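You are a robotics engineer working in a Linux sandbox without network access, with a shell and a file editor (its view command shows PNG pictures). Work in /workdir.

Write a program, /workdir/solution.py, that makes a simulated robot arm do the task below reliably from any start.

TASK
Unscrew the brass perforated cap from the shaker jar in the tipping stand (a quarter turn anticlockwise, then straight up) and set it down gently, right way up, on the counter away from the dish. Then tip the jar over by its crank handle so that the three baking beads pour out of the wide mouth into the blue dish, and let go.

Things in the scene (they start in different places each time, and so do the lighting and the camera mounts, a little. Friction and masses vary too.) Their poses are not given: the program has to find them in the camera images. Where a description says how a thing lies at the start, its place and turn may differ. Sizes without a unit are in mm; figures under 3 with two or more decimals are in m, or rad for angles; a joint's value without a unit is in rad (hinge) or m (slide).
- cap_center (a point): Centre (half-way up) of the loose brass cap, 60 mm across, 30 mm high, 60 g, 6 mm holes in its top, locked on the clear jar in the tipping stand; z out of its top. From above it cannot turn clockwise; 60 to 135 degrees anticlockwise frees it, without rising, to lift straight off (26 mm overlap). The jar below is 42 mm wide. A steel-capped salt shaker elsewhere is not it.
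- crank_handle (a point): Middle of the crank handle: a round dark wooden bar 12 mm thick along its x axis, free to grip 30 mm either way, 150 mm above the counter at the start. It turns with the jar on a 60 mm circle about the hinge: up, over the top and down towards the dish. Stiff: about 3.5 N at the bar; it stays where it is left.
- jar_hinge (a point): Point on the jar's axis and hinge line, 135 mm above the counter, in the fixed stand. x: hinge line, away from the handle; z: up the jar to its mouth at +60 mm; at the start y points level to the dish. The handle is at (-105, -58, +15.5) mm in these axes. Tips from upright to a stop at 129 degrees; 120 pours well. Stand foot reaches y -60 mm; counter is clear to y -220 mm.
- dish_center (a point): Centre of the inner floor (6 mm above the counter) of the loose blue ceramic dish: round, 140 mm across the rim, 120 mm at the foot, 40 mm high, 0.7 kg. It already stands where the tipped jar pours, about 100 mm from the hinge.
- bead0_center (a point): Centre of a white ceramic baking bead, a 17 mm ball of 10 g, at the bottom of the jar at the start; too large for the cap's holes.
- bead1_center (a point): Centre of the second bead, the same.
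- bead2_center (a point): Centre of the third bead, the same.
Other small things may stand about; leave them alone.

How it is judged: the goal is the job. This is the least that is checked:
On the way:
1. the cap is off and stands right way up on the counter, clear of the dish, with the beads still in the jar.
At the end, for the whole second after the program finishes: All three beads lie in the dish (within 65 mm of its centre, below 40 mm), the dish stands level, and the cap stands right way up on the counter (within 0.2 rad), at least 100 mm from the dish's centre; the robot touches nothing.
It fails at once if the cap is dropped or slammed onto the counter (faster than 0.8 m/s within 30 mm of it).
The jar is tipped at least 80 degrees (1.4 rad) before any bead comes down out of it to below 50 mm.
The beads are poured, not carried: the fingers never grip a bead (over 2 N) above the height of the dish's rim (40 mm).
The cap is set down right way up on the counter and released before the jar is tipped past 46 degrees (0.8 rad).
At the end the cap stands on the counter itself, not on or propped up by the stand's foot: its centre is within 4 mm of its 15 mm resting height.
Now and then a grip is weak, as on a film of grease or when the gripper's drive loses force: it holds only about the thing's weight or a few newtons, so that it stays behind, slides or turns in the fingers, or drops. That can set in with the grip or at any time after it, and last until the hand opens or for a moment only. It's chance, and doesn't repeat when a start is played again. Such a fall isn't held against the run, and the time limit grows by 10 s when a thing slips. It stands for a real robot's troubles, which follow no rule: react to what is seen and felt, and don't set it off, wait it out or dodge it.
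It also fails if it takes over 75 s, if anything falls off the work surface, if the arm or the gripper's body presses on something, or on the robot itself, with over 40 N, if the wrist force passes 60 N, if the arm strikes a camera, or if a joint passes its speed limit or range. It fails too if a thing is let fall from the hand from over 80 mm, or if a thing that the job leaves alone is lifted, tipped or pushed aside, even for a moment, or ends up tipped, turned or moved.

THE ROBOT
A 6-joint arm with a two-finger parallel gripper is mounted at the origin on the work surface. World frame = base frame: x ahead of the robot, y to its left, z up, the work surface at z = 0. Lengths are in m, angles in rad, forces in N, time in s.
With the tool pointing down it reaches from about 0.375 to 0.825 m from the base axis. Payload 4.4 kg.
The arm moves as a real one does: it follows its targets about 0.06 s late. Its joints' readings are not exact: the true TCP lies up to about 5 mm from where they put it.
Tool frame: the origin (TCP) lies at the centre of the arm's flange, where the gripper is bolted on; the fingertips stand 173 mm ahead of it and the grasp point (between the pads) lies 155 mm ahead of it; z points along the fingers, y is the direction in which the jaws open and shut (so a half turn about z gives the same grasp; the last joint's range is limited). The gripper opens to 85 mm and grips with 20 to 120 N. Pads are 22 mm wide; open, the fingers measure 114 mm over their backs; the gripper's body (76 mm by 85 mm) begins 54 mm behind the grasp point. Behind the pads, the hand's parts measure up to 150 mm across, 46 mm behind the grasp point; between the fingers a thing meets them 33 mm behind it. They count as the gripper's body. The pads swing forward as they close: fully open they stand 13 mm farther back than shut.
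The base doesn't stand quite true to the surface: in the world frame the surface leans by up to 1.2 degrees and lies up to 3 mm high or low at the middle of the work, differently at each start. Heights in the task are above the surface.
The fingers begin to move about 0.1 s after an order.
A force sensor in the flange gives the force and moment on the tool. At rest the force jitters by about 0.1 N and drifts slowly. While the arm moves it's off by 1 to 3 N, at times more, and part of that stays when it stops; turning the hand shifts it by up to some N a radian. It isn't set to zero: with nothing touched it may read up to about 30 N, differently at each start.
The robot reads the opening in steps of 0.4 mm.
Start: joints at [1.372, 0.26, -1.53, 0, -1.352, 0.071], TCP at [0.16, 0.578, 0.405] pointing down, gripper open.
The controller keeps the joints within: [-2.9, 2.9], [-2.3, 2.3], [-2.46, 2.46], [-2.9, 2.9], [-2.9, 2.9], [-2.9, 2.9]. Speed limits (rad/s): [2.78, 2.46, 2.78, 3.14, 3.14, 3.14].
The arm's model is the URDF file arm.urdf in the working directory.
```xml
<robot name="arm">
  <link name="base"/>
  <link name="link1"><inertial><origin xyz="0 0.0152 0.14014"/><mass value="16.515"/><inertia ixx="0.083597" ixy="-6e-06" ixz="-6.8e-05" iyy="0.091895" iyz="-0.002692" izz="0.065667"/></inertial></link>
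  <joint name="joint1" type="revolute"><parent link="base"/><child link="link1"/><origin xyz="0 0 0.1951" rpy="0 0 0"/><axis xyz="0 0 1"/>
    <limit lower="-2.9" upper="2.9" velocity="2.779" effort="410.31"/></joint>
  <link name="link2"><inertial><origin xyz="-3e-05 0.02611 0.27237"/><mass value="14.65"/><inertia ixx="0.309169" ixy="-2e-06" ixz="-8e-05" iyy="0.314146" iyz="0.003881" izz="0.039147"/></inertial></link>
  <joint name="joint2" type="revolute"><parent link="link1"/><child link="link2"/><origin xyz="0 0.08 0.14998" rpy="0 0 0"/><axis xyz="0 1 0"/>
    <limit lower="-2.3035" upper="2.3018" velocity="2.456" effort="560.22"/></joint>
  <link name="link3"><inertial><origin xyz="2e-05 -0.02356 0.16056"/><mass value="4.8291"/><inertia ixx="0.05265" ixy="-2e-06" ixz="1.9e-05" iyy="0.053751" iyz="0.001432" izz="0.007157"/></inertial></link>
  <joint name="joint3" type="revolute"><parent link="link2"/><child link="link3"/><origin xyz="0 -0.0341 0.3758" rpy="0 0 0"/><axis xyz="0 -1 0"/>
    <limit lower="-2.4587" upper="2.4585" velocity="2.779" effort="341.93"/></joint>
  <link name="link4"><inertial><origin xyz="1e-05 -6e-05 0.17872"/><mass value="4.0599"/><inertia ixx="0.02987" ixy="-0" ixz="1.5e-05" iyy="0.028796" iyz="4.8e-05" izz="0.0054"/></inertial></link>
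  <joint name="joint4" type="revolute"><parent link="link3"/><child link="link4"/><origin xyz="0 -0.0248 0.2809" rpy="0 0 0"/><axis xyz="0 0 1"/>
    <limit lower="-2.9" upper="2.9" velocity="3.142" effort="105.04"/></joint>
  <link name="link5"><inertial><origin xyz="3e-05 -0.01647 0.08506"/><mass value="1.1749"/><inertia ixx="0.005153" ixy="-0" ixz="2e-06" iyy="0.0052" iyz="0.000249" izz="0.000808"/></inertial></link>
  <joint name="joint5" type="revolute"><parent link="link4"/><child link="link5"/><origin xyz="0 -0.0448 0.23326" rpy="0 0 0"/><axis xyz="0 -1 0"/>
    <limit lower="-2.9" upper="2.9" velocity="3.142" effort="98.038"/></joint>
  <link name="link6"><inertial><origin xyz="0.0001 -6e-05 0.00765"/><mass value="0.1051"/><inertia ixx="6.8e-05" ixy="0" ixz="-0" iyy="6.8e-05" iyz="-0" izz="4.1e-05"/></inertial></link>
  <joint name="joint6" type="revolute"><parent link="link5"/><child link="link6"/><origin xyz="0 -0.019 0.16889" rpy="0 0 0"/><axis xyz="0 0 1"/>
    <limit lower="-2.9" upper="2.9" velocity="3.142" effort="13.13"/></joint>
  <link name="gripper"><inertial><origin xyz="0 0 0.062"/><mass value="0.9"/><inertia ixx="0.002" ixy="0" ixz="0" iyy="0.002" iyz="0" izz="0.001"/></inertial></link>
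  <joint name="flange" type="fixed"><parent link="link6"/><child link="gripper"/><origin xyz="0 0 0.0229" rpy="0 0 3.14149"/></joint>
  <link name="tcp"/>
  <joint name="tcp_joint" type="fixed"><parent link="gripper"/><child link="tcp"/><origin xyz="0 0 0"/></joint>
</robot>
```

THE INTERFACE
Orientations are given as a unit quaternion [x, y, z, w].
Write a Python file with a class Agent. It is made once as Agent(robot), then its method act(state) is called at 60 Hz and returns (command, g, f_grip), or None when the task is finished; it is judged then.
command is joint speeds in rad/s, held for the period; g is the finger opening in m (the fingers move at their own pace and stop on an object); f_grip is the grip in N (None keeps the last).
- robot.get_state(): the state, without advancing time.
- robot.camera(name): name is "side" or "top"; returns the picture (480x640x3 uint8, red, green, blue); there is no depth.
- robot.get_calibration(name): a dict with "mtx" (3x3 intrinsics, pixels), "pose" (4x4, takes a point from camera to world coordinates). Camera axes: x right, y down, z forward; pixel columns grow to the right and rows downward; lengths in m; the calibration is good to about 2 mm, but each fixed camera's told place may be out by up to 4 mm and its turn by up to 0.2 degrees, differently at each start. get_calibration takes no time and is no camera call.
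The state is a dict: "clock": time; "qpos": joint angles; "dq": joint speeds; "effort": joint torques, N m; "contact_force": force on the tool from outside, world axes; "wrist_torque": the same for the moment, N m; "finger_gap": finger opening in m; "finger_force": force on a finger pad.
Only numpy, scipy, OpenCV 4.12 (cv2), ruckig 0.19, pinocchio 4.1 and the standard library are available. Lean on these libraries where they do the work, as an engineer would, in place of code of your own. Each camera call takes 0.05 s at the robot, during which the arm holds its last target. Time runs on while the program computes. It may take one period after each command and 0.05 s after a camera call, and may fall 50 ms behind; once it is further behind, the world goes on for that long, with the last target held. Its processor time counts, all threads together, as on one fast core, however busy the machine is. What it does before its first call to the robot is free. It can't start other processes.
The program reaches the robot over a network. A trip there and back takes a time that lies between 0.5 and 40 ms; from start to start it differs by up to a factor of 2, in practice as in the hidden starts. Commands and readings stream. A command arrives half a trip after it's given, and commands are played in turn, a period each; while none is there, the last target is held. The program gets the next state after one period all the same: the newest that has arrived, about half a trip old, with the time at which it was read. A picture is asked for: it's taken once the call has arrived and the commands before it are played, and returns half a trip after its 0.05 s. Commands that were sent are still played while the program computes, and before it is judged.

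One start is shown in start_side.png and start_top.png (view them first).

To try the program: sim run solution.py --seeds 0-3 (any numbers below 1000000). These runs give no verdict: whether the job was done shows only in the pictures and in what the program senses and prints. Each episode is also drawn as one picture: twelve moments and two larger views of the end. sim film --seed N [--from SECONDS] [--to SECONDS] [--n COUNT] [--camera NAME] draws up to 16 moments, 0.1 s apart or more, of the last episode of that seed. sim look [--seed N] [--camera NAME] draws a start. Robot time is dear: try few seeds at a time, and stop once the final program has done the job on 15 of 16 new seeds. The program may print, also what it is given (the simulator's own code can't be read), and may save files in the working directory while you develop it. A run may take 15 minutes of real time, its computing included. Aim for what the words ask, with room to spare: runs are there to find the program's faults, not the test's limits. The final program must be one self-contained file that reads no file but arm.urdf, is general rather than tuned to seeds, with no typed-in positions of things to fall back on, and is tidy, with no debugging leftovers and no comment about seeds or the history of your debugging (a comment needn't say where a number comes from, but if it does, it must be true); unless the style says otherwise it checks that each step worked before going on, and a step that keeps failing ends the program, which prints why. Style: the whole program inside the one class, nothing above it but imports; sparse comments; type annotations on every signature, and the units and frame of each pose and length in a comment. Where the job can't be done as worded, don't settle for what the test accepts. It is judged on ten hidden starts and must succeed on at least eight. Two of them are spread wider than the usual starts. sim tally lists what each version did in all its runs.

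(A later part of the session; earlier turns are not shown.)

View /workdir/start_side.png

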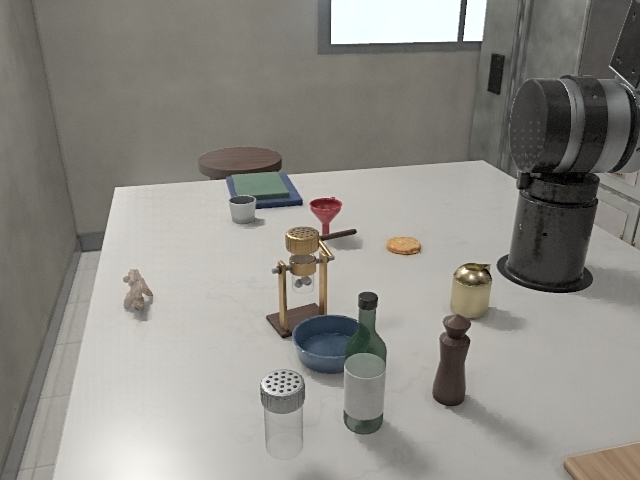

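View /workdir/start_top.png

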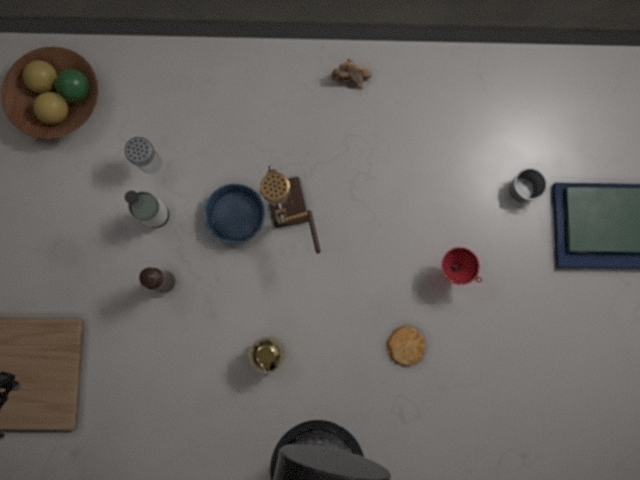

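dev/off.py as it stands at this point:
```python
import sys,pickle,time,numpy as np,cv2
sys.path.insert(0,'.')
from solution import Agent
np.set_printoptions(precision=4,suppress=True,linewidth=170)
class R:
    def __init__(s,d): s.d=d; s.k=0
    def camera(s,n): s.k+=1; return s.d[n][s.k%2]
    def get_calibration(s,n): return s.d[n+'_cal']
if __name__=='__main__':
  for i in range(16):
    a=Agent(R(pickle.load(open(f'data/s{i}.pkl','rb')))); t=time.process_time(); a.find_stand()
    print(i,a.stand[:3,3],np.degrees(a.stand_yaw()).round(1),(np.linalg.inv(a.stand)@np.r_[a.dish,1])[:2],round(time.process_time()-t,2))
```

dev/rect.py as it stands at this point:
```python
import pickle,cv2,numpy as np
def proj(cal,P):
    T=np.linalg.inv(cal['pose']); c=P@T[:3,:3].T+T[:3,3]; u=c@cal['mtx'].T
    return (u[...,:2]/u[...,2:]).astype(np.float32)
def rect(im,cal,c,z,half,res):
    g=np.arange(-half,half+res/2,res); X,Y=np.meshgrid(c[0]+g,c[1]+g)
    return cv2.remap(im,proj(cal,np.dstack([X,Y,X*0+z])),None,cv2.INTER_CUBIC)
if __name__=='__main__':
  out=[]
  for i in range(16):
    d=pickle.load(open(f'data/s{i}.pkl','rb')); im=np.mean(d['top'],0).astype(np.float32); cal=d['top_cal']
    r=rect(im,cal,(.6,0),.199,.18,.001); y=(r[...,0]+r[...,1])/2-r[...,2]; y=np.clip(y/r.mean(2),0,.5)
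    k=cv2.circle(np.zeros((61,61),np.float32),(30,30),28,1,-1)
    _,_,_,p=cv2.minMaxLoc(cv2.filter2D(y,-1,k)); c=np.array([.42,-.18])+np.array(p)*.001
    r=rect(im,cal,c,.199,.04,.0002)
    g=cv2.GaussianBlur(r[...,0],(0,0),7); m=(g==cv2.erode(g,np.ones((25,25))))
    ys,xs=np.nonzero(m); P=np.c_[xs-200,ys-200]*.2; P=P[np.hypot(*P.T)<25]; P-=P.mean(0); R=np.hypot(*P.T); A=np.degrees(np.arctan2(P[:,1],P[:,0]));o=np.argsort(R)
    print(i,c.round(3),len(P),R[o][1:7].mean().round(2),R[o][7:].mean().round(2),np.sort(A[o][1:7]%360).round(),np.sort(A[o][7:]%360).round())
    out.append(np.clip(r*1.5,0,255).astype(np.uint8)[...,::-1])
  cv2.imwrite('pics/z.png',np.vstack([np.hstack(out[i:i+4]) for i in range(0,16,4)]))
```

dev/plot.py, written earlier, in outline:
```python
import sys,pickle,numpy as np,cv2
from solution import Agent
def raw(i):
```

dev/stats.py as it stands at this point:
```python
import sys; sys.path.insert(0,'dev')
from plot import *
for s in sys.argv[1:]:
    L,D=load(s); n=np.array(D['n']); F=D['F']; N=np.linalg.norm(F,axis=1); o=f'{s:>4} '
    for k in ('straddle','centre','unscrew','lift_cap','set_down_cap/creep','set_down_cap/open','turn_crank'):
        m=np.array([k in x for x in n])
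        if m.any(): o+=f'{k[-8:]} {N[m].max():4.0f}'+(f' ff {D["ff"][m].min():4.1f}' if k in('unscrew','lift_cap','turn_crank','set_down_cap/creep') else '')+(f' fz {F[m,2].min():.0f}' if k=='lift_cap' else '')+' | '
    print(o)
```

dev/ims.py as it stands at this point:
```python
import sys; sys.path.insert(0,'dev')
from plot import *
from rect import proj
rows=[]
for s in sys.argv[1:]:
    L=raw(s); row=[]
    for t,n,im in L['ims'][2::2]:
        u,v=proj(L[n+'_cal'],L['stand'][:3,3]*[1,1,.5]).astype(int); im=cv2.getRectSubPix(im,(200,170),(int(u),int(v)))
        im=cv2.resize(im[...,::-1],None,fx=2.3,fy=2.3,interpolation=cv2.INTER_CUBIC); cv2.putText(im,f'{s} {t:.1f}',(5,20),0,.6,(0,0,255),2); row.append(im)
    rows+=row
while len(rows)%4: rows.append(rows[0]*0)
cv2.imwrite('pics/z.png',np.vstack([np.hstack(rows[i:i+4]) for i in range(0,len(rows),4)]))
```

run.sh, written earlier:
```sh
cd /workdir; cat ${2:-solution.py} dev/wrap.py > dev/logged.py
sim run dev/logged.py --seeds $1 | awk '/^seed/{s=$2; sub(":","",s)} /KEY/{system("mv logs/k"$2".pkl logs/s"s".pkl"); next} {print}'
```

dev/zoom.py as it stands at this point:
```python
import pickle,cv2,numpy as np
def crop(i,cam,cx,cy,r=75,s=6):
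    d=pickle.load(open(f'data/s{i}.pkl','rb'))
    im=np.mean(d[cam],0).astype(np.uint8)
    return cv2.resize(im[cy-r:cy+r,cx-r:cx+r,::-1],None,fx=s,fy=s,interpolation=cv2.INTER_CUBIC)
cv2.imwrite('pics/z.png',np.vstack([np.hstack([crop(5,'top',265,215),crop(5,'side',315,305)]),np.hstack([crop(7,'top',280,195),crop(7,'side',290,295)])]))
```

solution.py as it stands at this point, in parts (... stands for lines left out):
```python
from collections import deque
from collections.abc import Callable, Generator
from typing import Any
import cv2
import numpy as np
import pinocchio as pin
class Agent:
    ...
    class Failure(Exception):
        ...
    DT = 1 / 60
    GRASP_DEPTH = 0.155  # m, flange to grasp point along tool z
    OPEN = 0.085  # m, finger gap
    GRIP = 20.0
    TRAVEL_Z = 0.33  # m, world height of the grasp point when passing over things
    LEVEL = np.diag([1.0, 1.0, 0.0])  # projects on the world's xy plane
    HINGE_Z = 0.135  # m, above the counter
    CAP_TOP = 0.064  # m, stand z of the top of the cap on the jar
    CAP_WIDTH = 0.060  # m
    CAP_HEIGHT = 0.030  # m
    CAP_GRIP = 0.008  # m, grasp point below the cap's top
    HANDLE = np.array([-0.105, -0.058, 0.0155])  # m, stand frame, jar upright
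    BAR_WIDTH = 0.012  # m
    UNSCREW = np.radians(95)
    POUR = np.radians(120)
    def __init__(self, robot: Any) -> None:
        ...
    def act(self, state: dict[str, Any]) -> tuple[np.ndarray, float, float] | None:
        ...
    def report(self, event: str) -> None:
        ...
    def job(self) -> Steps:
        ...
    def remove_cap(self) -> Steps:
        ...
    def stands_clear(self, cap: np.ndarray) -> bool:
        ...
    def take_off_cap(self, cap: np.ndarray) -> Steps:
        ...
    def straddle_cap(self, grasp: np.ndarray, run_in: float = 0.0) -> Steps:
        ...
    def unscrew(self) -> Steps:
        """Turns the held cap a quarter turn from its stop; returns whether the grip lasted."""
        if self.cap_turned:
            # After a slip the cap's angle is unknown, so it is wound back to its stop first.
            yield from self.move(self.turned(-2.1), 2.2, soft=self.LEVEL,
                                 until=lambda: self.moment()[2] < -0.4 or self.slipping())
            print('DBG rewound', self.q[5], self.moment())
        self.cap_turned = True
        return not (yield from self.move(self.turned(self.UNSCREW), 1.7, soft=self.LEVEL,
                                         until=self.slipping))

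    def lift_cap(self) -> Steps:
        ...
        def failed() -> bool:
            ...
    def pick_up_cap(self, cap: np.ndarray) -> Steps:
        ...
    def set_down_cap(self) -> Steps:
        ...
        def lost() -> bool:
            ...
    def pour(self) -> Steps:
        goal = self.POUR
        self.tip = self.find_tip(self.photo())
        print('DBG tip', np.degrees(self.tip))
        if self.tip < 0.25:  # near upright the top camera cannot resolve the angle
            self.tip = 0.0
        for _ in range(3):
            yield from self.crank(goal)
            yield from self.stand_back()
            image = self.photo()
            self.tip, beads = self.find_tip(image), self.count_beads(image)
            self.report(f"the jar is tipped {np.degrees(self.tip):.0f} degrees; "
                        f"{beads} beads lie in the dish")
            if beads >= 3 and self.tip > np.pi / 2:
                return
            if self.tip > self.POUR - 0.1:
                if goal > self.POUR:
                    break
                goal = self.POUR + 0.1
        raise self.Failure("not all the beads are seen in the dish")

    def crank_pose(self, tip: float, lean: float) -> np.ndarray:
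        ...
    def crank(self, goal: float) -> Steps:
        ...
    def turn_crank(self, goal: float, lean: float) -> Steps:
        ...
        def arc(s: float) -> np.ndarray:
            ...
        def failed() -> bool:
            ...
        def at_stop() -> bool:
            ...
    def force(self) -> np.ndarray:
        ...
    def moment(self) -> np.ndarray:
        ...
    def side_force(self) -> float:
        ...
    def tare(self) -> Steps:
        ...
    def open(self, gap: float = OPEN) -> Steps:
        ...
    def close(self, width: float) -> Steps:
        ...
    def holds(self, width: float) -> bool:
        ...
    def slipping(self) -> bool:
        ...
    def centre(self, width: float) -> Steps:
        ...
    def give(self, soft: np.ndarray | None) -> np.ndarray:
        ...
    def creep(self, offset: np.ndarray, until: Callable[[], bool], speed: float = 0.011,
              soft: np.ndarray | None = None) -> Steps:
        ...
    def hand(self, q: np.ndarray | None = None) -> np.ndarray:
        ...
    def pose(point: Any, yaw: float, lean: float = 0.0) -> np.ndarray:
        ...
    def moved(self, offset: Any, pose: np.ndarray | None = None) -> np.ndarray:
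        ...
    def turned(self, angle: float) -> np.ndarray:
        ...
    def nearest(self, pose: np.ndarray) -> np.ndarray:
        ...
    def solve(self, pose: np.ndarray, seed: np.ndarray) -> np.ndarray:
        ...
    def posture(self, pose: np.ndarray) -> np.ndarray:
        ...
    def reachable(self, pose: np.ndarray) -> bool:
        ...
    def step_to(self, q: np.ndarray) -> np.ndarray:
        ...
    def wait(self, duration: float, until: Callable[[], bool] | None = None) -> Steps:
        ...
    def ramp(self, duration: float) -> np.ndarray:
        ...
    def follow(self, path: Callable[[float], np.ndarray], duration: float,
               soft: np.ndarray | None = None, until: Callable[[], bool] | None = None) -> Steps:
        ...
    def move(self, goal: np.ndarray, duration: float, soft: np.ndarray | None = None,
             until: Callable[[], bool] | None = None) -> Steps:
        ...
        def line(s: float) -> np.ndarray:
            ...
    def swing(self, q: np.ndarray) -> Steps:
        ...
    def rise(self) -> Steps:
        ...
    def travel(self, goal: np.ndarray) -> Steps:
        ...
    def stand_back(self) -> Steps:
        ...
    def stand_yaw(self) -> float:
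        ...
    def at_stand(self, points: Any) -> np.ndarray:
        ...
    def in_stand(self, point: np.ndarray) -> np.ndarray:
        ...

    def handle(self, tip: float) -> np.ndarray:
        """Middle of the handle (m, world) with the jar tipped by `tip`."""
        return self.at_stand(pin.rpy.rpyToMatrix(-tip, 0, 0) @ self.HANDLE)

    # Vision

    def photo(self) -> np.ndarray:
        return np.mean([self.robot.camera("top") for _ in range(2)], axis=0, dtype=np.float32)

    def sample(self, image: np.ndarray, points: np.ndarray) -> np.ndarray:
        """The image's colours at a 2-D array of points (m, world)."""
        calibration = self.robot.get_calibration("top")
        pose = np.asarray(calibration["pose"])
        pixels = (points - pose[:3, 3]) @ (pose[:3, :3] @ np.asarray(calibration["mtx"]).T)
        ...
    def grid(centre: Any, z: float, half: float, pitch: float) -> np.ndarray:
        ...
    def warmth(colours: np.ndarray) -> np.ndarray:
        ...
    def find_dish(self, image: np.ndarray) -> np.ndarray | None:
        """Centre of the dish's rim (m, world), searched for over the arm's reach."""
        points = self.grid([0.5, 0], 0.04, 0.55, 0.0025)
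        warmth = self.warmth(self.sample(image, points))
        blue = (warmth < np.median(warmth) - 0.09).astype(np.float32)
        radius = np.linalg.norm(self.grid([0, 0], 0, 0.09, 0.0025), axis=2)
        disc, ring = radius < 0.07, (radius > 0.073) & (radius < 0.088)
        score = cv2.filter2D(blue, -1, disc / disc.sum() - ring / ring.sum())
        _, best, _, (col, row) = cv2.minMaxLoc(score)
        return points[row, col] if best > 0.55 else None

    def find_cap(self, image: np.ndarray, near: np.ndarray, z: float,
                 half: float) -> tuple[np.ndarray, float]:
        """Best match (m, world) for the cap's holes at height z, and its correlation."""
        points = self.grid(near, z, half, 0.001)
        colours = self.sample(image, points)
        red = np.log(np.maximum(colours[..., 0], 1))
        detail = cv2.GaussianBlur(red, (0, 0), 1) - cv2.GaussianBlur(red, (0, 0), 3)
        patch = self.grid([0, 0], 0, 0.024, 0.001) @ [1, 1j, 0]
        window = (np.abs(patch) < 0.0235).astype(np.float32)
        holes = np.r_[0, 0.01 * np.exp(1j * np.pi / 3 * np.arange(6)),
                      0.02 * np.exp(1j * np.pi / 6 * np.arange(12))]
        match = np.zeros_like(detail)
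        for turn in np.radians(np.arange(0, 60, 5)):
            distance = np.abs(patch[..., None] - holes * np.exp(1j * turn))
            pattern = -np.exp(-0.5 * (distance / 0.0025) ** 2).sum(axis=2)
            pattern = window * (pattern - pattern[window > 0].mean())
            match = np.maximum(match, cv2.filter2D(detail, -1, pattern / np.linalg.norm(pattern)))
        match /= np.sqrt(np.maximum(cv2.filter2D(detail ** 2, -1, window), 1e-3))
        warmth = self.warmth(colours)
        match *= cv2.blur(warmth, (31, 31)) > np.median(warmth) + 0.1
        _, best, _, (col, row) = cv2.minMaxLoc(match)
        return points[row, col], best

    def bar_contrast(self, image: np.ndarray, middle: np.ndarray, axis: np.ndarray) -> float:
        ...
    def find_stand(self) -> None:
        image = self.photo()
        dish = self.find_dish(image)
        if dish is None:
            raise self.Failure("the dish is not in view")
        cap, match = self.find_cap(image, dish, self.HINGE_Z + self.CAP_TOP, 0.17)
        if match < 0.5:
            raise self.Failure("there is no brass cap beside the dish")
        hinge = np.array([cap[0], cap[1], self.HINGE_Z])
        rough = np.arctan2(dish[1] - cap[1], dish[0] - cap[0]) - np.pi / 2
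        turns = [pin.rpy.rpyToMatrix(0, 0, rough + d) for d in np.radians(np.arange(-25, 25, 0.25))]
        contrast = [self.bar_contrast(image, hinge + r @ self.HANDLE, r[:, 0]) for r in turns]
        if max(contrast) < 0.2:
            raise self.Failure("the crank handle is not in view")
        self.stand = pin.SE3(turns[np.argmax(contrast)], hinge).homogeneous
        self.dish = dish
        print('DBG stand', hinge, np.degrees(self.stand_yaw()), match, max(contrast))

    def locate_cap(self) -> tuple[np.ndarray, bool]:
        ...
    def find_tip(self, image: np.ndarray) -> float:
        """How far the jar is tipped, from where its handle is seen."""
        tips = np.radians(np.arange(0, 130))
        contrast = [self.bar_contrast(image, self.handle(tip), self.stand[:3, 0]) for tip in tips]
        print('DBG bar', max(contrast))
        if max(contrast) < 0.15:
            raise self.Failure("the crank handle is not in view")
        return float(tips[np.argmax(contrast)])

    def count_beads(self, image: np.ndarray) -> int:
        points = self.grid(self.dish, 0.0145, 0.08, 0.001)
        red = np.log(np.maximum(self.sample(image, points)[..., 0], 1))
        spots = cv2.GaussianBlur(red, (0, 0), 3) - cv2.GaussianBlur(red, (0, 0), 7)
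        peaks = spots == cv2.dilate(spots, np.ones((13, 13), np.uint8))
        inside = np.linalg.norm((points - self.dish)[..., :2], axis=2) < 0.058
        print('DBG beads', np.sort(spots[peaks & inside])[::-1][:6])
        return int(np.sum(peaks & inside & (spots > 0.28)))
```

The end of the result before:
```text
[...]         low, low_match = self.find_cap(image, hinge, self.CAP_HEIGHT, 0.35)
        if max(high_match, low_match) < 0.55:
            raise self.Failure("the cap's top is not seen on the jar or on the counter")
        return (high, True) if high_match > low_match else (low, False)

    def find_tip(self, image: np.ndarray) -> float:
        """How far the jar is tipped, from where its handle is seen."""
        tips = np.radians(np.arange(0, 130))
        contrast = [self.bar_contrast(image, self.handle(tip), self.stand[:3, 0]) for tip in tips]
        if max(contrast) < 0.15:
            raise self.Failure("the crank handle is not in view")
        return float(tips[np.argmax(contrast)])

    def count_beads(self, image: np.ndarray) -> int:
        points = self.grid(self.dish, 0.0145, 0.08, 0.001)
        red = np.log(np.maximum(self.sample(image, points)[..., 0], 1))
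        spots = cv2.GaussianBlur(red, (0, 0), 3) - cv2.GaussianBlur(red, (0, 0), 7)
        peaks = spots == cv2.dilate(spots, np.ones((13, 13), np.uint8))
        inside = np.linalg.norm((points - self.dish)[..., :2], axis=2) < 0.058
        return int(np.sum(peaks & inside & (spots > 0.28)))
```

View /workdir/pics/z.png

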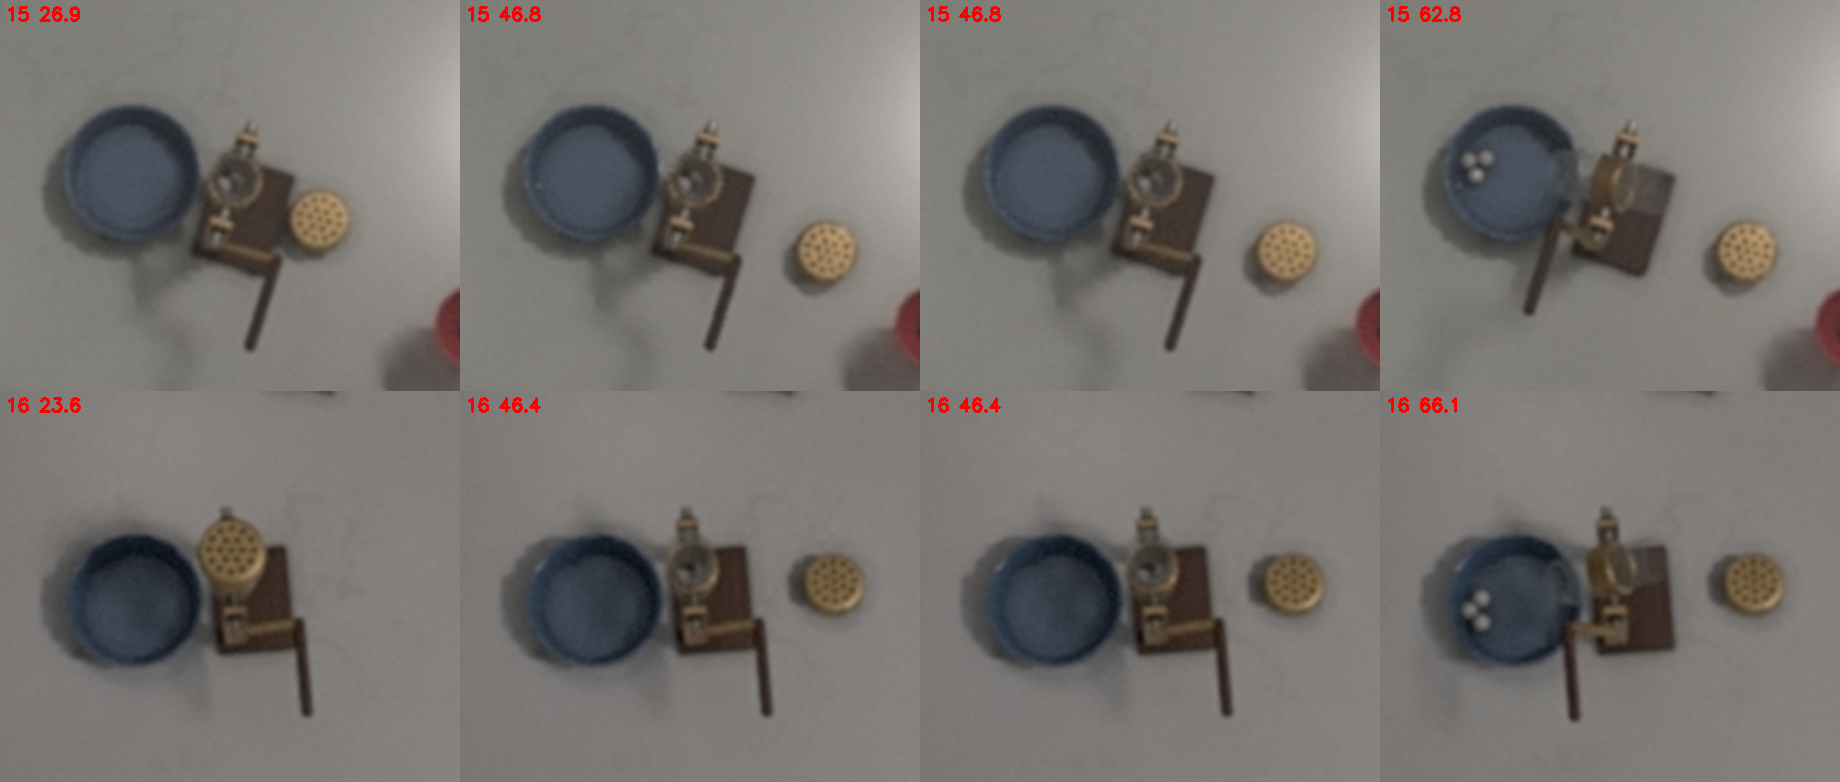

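```bash
cd /workdir; python3 - <<'E'
s=open('solution.py').read()
a='''                                 until=lambda: self.moment()[2] < -0.4 or self.slipping())
'''
assert a in s
s=s.replace(a,a+"            if self.slipping():\n                return False\n")
s=s.replace("    def photo(self) -> np.ndarray:\n",'    def photo(self) -> np.ndarray:\n        """Top view, averaged over two frames against noise."""\n')
open('solution.py','w').write(s)
E
for i in $(seq 200 249); do sim look --seed $i --camera top >/dev/null; done
cat > dev/looks.py <<'E'
import sys,pickle; sys.path.insert(0,'.'); sys.path.insert(0,'dev')
import numpy as np,cv2
from solution import Agent
from off import R
d=pickle.load(open('data/s0.pkl','rb')); out=[]
for i in range(200,250):
    im=cv2.imread(f'pics/look_{i}.png')[...,::-1].copy(); d['top']=[im,im]; a=Agent(R(d))
    try: a.find_stand()
    except Exception as e: print(i,e); continue
    f=im.astype(np.float32); w=a.warmth(f); m=np.median(w)
    out.append([*a.stand[:2,3],np.degrees(a.stand_yaw()),*a.in_stand(a.dish)[:2],a.find_cap(f,a.dish,.199,.17)[1],a.bar_contrast(f,a.handle(0),a.stand[:3,0]),
      np.percentile(a.warmth(a.sample(f,a.grid(a.dish,.04,.04,.002))),90)-m,a.warmth(a.sample(f,a.grid(a.stand[:3,3],.199,.015,.001))).mean()-m,np.degrees(a.find_tip(f)),a.count_beads(f)])
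o=np.array(out); print(len(o),'x y yaw dishx dishy match bar dishblue capwarm tip beads'); print(o.min(0).round(3)); print(o.max(0).round(3))
E
python3 dev/looks.py; rm pics/look_2??.png
```

```text
[ WARN:0@0.096] global loadsave.cpp:275 findDecoder imread_('pics/look_200.png'): can't open/read file: check file path/integrity
Traceback (most recent call last):
  File "/workdir/dev/looks.py", line 7, in <module>
    im=cv2.imread(f'pics/look_{i}.png')[...,::-1].copy(); d['top']=[im,im]; a=Agent(R(d))
       ~~~~~~~~~~~~~~~~~~~~~~~~~~~~~~~~^^^^^^^^^^
TypeError: 'NoneType' object is not subscriptable
rm: cannot remove 'pics/look_2??.png': No such file or directory
```

```bash
cd /workdir; ls pics | grep look | sort -V | tr '\n' ' '; python3 - <<'E'
s=open('dev/looks.py').read()
s=s.replace("for i in range(200,250):","import glob\nfor i in sorted(int(f[10:-4]) for f in glob.glob('pics/look_*.png'))[2:]:")
open('dev/looks.py','w').write(s)
E
python3 dev/looks.py
```

```text
look_1.png look_2.png look_3.png look_4.png look_5.png look_6.png look_7.png look_8.png look_9.png look_10.png look_11.png look_12.png look_13.png look_14.png look_15.png look_16.png look_17.png look_18.png look_19.png look_20.png look_21.png look_22.png look_23.png look_24.png look_25.png look_26.png look_27.png look_28.png look_29.png look_30.png look_31.png look_32.png look_33.png look_34.png look_35.png look_36.png look_37.png look_38.png look_39.png look_40.png look_41.png look_42.png look_43.png look_44.png look_45.png look_46.png look_47.png look_48.png look_49.png look_50.png look_51.png look_52.png 50 x y yaw dishx dishy match bar dishblue capwarm tip beads
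[  0.523  -0.172 -32.229  -0.013   0.094   0.819   0.342  -0.238   0.186   0.      0.   ]
[ 0.719  0.152 45.403  0.012  0.111  0.963  1.089 -0.084  0.285  5.     4.   ]
```

```bash
cd /workdir; cat >> dev/looks.py <<'E'
from rect import proj
sel=list(np.argsort(-o[:,7])[:3])+list(np.argsort(-o[:,10])[:3])+list(np.argsort(o[:,6])[:2]); T=[]
for k in sel:
    im=cv2.imread(f'pics/look_{k+3}.png'); u,v=proj(d['top_cal'],np.r_[o[k,:2],.1]); c=cv2.resize(cv2.getRectSubPix(im,(180,150),(float(u),float(v))),None,fx=2.5,fy=2.5); cv2.putText(c,str(o[k,[6,7,10]].round(2)),(5,20),0,.6,(0,0,255),2); T.append(c)
cv2.imwrite('pics/z.png',np.vstack([np.hstack(T[:4]),np.hstack(T[4:])]))
E
python3 dev/looks.py
```

View /workdir/pics/z.png

```text
50 x y yaw dishx dishy match bar dishblue capwarm tip beads
[  0.523  -0.172 -32.229  -0.013   0.094   0.819   0.342  -0.238   0.186   0.      0.   ]
[ 0.719  0.152 45.403  0.012  0.111  0.963  1.089 -0.084  0.285  5.     4.   ]
```

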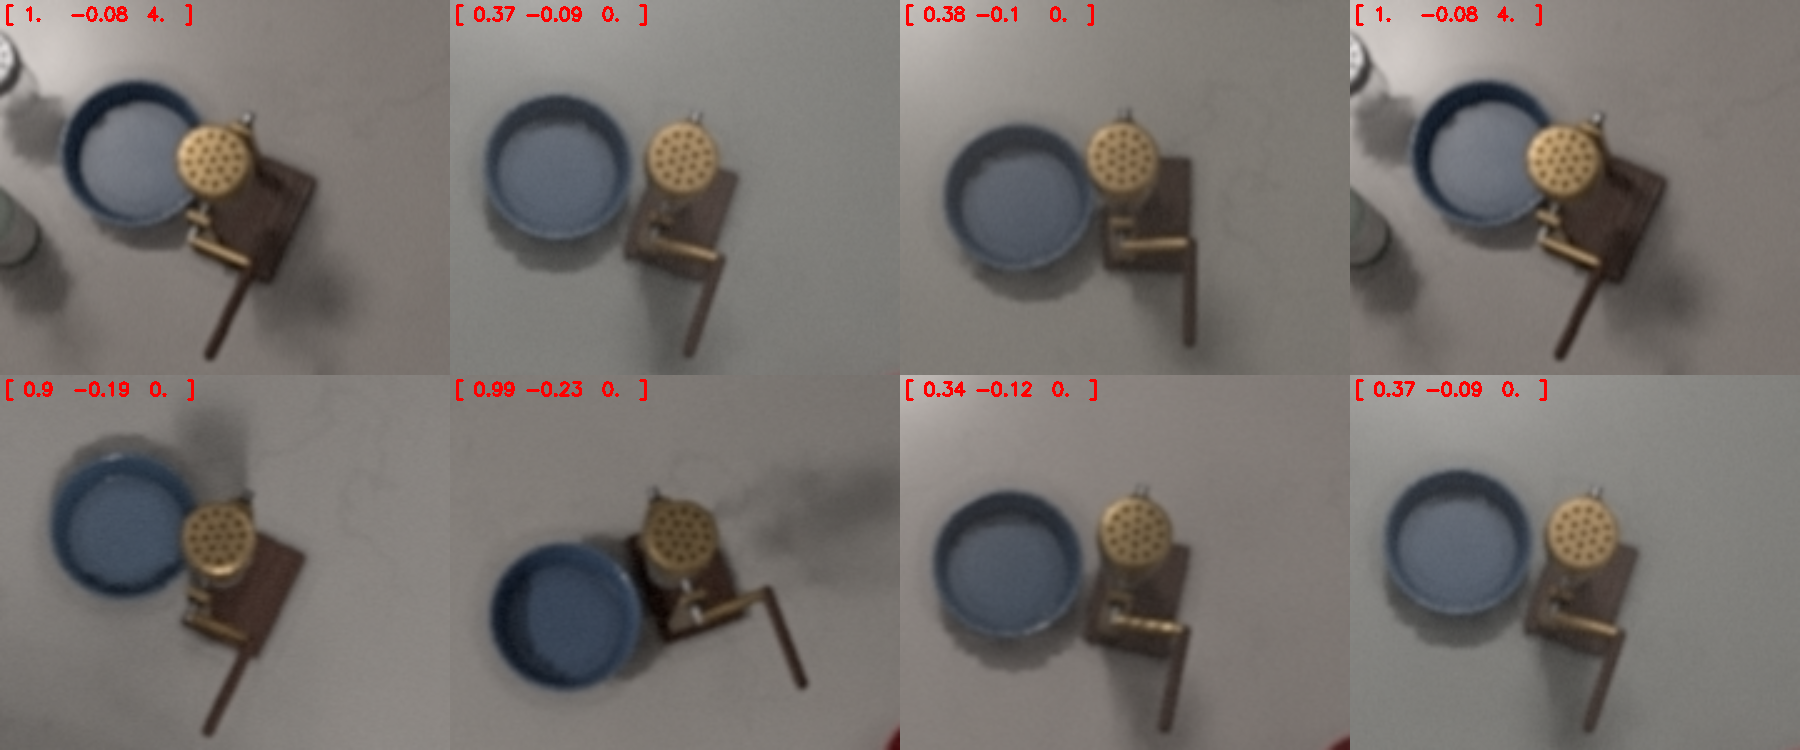

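```bash
cd /workdir; echo "print('seeds',[int(k)+200 for k in sel])" >> dev/looks.py; python3 dev/looks.py | tail -1; python3 - <<'E'
s=open('solution.py').read()
def rep(a,b):
    global s
    assert s.count(a)==1,a
    s=s.replace(a,b)
rep("np.median(warmth) - 0.09","np.median(warmth) - 0.055"); rep("max(contrast) < 0.2:","max(contrast) < 0.12:"); rep("max(contrast) < 0.15:","max(contrast) < 0.1:")
rep("np.median(warmth) + 0.1\n","np.median(warmth) + 0.08\n")
rep("        self.tip = self.find_tip(self.photo())\n","        before = self.photo()\n        self.tip = self.find_tip(before)\n")
rep("self.count_beads(image)","self.count_beads(image, before)")
s=s[:s.index("    def count_beads")]+'''    def count_beads(self, image: np.ndarray, before: np.ndarray) -> int:
        """Number of round bright spots in the dish that the picture `before` does not have."""
        points = self.grid(self.dish, 0.0145, 0.08, 0.001)
        now, then = (np.maximum(self.sample(i, points)[..., 0], 1) for i in (image, before))
        dy, dx = np.gradient(cv2.GaussianBlur(np.log(now / then), (0, 0), 4))
        (dyy, dxy), dxx = np.gradient(dy), np.gradient(dx, axis=1)
        # The weaker curvature is large on a ball and small along an edge or a shadow.
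        spots = -(dxx + dyy) / 2 - np.hypot((dxx - dyy) / 2, dxy)
        peaks = spots == cv2.dilate(spots, np.ones((15, 15), np.uint8))
        inside = np.linalg.norm((points - self.dish)[..., :2], axis=2) < 0.058
        print(np.sort(spots[peaks & inside])[::-1][:5]*1e3)
        return int(np.sum(peaks & inside & (spots > 0.006)))
'''
open('solution.py','w').write(s)
E
sed -i 's/a.count_beads(f)/0/' dev/looks.py; python3 dev/looks.py | head -3
cat > dev/beads.py <<'E'
import sys; sys.path.insert(0,'dev')
from plot import *
from off import R
np.set_printoptions(precision=1)
for s in sys.argv[1:]:
    L=raw(s); a=Agent(R(L)); a.dish=L['dish']; I=[np.mean([L['ims'][k][2],L['ims'][k+1][2]],0,dtype=np.float32) for k in range(0,len(L['ims']),2)]
    print(s,end=' '); a.count_beads(I[-1],I[-3 if s=='6' else -2])
E
python3 dev/beads.py $(seq 1 16)
```

```text
seeds [242, 213, 222, 242, 200, 202, 209, 213]
50 x y yaw dishx dishy match bar dishblue capwarm tip beads
[  0.523  -0.173 -32.229  -0.012   0.096   0.825   0.341  -0.238   0.186   0.      0.   ]
[ 0.719  0.153 45.403  0.012  0.111  0.968  1.089 -0.084  0.285  4.     0.   ]
1 [15.4 14.5 13.4  5.8  4.3]
2 [19.2 18.8 16.2  4.3  3.9]
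3 [14.  13.5 12.6  3.   1.5]
4 [15.6 14.3 12.1 11.9  9.3]
5 [19.5 17.6 14.2  3.   2.6]
6 [12.6 11.8 11.8  7.4  3.8]
7 [18.9 14.2 12.9  3.9  2.9]
8 [12.9 11.8 11.4  6.4  5.9]
9 [18.4 14.1 13.   1.4  1.3]
10 [16.5 13.4 12.1  6.2  2.9]
11 [17.8 15.2 14.9 11.2  8.5]
12 [13.5 12.5 11.2  9.8  7.4]
13 [14.9 13.1 12.   2.9  2.8]
14 [15.6 14.3 13.  12.8  1.1]
15 [13.  10.1  9.2  2.1  1. ]
16 [14.4 13.4 11.4  3.1  2.3]
```

```bash
cd /workdir; cat > dev/b2.py <<'E'
import sys; sys.path.insert(0,'dev')
from plot import *
from off import R
np.set_printoptions(precision=1,linewidth=200,suppress=True)
def curv(x):
    dy,dx=np.gradient(cv2.GaussianBlur(x,(0,0),4)); (dyy,dxy),dxx=np.gradient(dy),np.gradient(dx,axis=1)
    return -(dxx+dyy)/2-np.hypot((dxx-dyy)/2,dxy)
for s in sys.argv[1:]:
    L=raw(s); a=Agent(R(L)); I=[np.mean([L['ims'][k][2],L['ims'][k+1][2]],0,dtype=np.float32) for k in range(0,len(L['ims']),2)]
    P=a.grid(L['dish'],.0145,.08,.001); now=a.sample(I[-1],P)[...,0]; then=a.sample(I[-3 if s=='6' else -2],P)[...,0]; ins=np.linalg.norm((P-L['dish'])[...,:2],axis=2)<.058; o=[]
    for sp in (curv(np.log(now)),curv(now/np.median(I[-1][...,0])),curv((now-then)/np.median(I[-1][...,0]))):
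        o.append(np.sort(sp[(sp==cv2.dilate(sp,np.ones((15,15),np.uint8)))&ins])[::-1][[0,2,3]]*1e3)
    print(s,*o)
E
python3 dev/b2.py $(seq 1 16)
```

```text
1 [15.1 13.5  3.6] [12.2 10.8  1.3] [12.3 10.7  1.6]
2 [17.4  3.6  2.9] [12.7 11.1  2.1] [12.9 11.7  1.9]
3 [15.1 14.2  2.6] [11.3 11.2  1. ] [11.2 10.3  0.6]
4 [16.3 12.3  3.5] [9.7 8.4 1.8] [9.3 8.3 5.8]
5 [18.4 14.2  4.5] [13.2 10.8  2.8] [13.2 10.9  1.5]
6 [14.1 11.9  2.7] [9.7 8.  1.8] [9.3 7.8 3.7]
7 [19.7 13.7  5.2] [12.3 10.9  2.3] [12.8 10.5  2. ]
8 [14.7 11.9  5. ] [10.3  7.9  2. ] [10.1  7.7  1.7]
9 [18.8 14.7  3. ] [14.5 11.9  1.1] [13.1 11.4  0.5]
10 [16.1 13.3  3.5] [14.  10.1  1.6] [14.1 10.1  3.2]
11 [18.2 14.5  5.5] [12.4 10.5  2.1] [12.3 10.5  3.6]
12 [15.6 12.5  4.1] [9.  7.7 1.9] [7.9 7.7 2.7]
13 [14.6 13.4  2.5] [11.  10.7  1.2] [10.8 10.3  1.5]
14 [15.6 14.6  3.7] [13.2 12.7  1.8] [13.1 11.8  5.3]
15 [13.5 10.5  2.4] [11.8  8.8  1.4] [11.4  7.8  0.8]
16 [14.3 13.4  4.2] [10.1  9.2  1.5] [10.1  8.5  1. ]
/workdir/dev/b2.py:11: RuntimeWarning: invalid value encountered in log
  for sp in (curv(np.log(now)),curv(now/np.median(I[-1][...,0])),curv((now-then)/np.median(I[-1][...,0]))):
```

```bash
cd /workdir; python3 - <<'E'
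s=open('solution.py').read()
def rep(a,b):
    global s
    assert s.count(a)==1,a
    s=s.replace(a,b)
rep("        before = self.photo()\n        self.tip = self.find_tip(before)\n","        self.tip = self.find_tip(self.photo())\n")
rep("self.count_beads(image, before)","self.count_beads(image)")
s=s[:s.index("    def count_beads")]+'''    def count_beads(self, image: np.ndarray) -> int:
        """Number of round bright spots in the dish."""
        points = self.grid(self.dish, 0.0145, 0.08, 0.001)
        red = self.sample(image, points)[..., 0] / np.median(image[..., 0])
        dy, dx = np.gradient(cv2.GaussianBlur(red, (0, 0), 4))
        (dyy, dxy), dxx = np.gradient(dy), np.gradient(dx, axis=1)
        # The weaker curvature is large on a ball and small along an edge or a shadow.
        spots = -(dxx + dyy) / 2 - np.hypot((dxx - dyy) / 2, dxy)
        peaks = spots == cv2.dilate(spots, np.ones((15, 15), np.uint8))
        inside = np.linalg.norm((points - self.dish)[..., :2], axis=2) < 0.058
        return int(np.sum(peaks & inside & (spots > 0.0045)))
'''
open('solution.py','w').write(s)
E
bash dev/run.sh 242; bash dev/run.sh 213; python3 dev/b2.py 242 213; python3 dev/stats.py 242 213; awk 'length>100' solution.py; grep -n "print" solution.py
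```

```text
seed 242: ran (42.08 s, 0.78 s of it while the program computed)
  peaks (forces smoothed over 0.04 s; joint_speed as a share of its limit): {'wrist_N': 24.97, 'joint_speed': 0.71}
  printed:
    24.3 s: the cap stands on the counter.
    40.6 s: the jar is tipped 118 degrees; 5 beads lie in the dish.
seed 242 drawn, picture: /workdir/pics/film_37_242.png
1 run
seed 213: ran (41.73 s, 0.74 s of it while the program computed)
  peaks (forces smoothed over 0.04 s; joint_speed as a share of its limit): {'wrist_N': 21.9, 'joint_speed': 0.71}
  printed:
    24.1 s: the cap stands on the counter.
    40.2 s: the jar is tipped 122 degrees; 3 beads lie in the dish.
seed 213 drawn, picture: /workdir/pics/film_38_213.png
1 run
242 [15.8 10.2  9.3] [11.1  7.5  6.8] [10.3  5.6  2.3]
213 [11.8  8.3  4. ] [10.6  8.6  2.1] [10.4  7.6  1.2]
 242 straddle    9 | centre   19 | unscrew   20 ff 19.9 | lift_cap   21 ff 20.0 fz -8 | ap/creep    9 ff 24.4 | cap/open   16 | rn_crank   30 ff 19.3 | 
 213 straddle    7 | centre   13 | unscrew    9 ff 21.7 | lift_cap   10 ff 21.8 fz -5 | ap/creep    4 ff 23.0 | cap/open   17 | rn_crank   24 ff 19.4 | 
70:            print(f"Stopped at {state['clock']:.1f} s: {failure}.")
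74:        print(f"{self.state['clock']:.1f} s: {event}.")
```

```bash
cd /workdir; python3 dev/ims.py 242 213
```

View /workdir/pics/z.png

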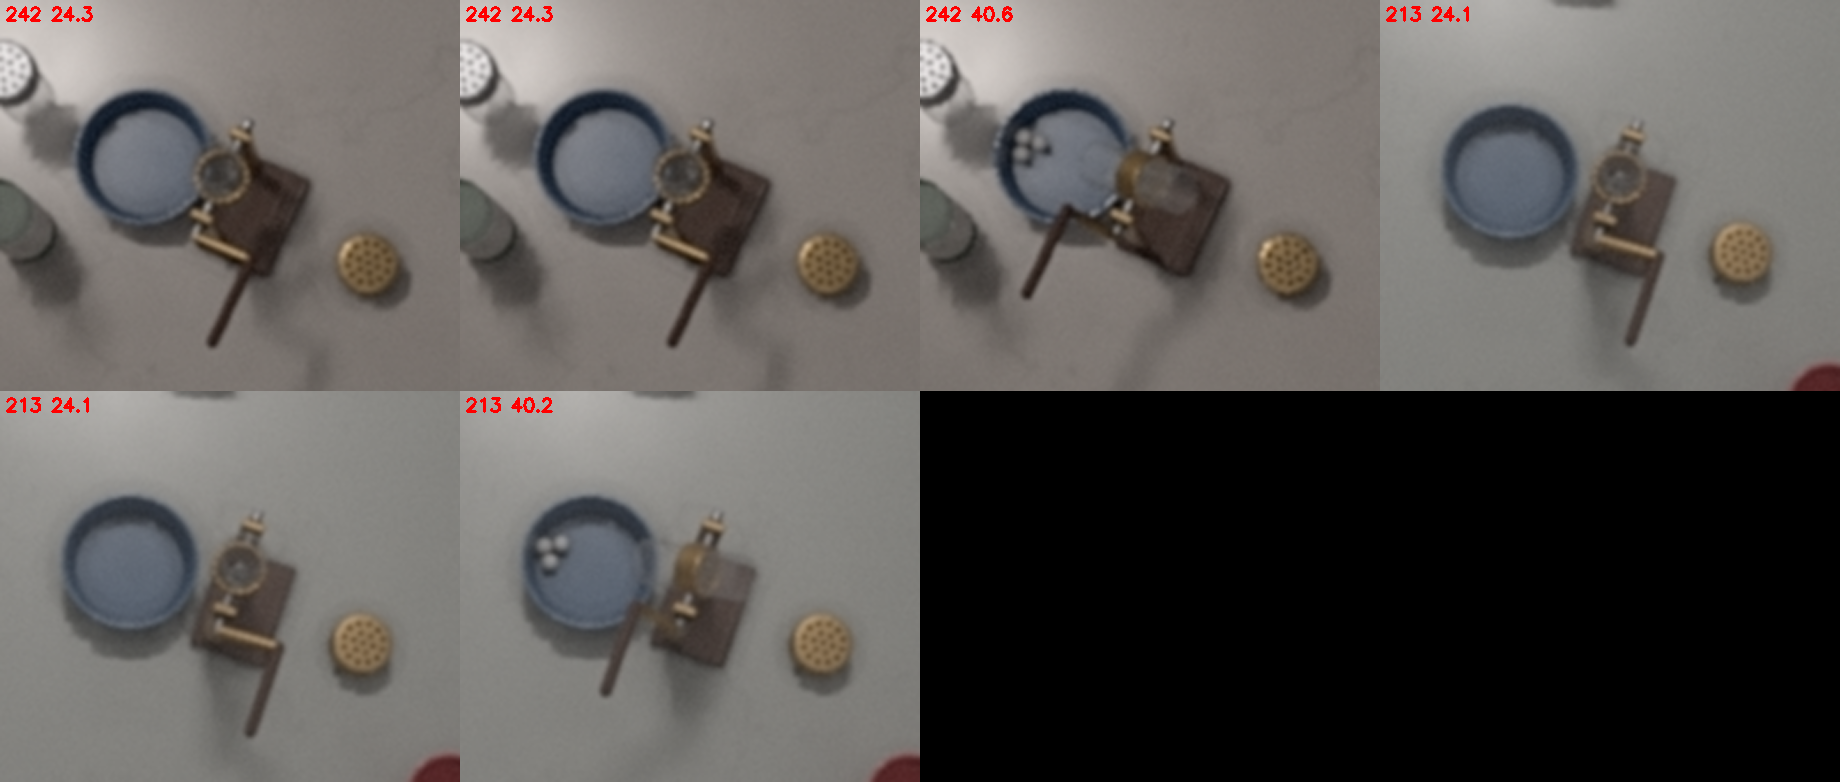

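```bash
cd /workdir; python3 - <<'E'
s=open('solution.py').read()
def rep(a,b):
    global s
    assert s.count(a)==1,a
    s=s.replace(a,b)
rep("Number of round bright spots","Number of round white spots")
rep("        red = self.sample(image, points)[..., 0] / np.median(image[..., 0])\n","        colours = self.sample(image, points)\n        red = colours[..., 0] / np.median(image[..., 0])\n")
rep("        return int(np.sum(peaks & inside & (spots > 0.0045)))\n","""        warmth = cv2.blur(self.warmth(colours), (7, 7))
        white = warmth > (np.median(warmth[inside]) + np.median(self.warmth(image))) / 2
        return int(np.sum(peaks & inside & white & (spots > 0.0045)))
""")
open('solution.py','w').write(s)
s=open('dev/beads.py').read().replace("print(s,end=' '); a.count_beads(I[-1],I[-3 if s=='6' else -2])","print(s,(a.count_beads(I[-1]),a.count_beads(I[-2])),end='; ')")
open('dev/beads.py','w').write(s)
E
python3 dev/beads.py $(seq 1 16) 213 242
```

```text
1 (3, 0); 2 (3, 0); 3 (3, 0); 4 (3, 0); 5 (3, 0); 6 (3, 0); 7 (3, 0); 8 (3, 0); 9 (3, 0); 10 (3, 0); 11 (3, 0); 12 (3, 0); 13 (3, 0); 14 (3, 0); 15 (3, 0); 16 (3, 0); 213 (3, 0); 242 (3, 0);
```

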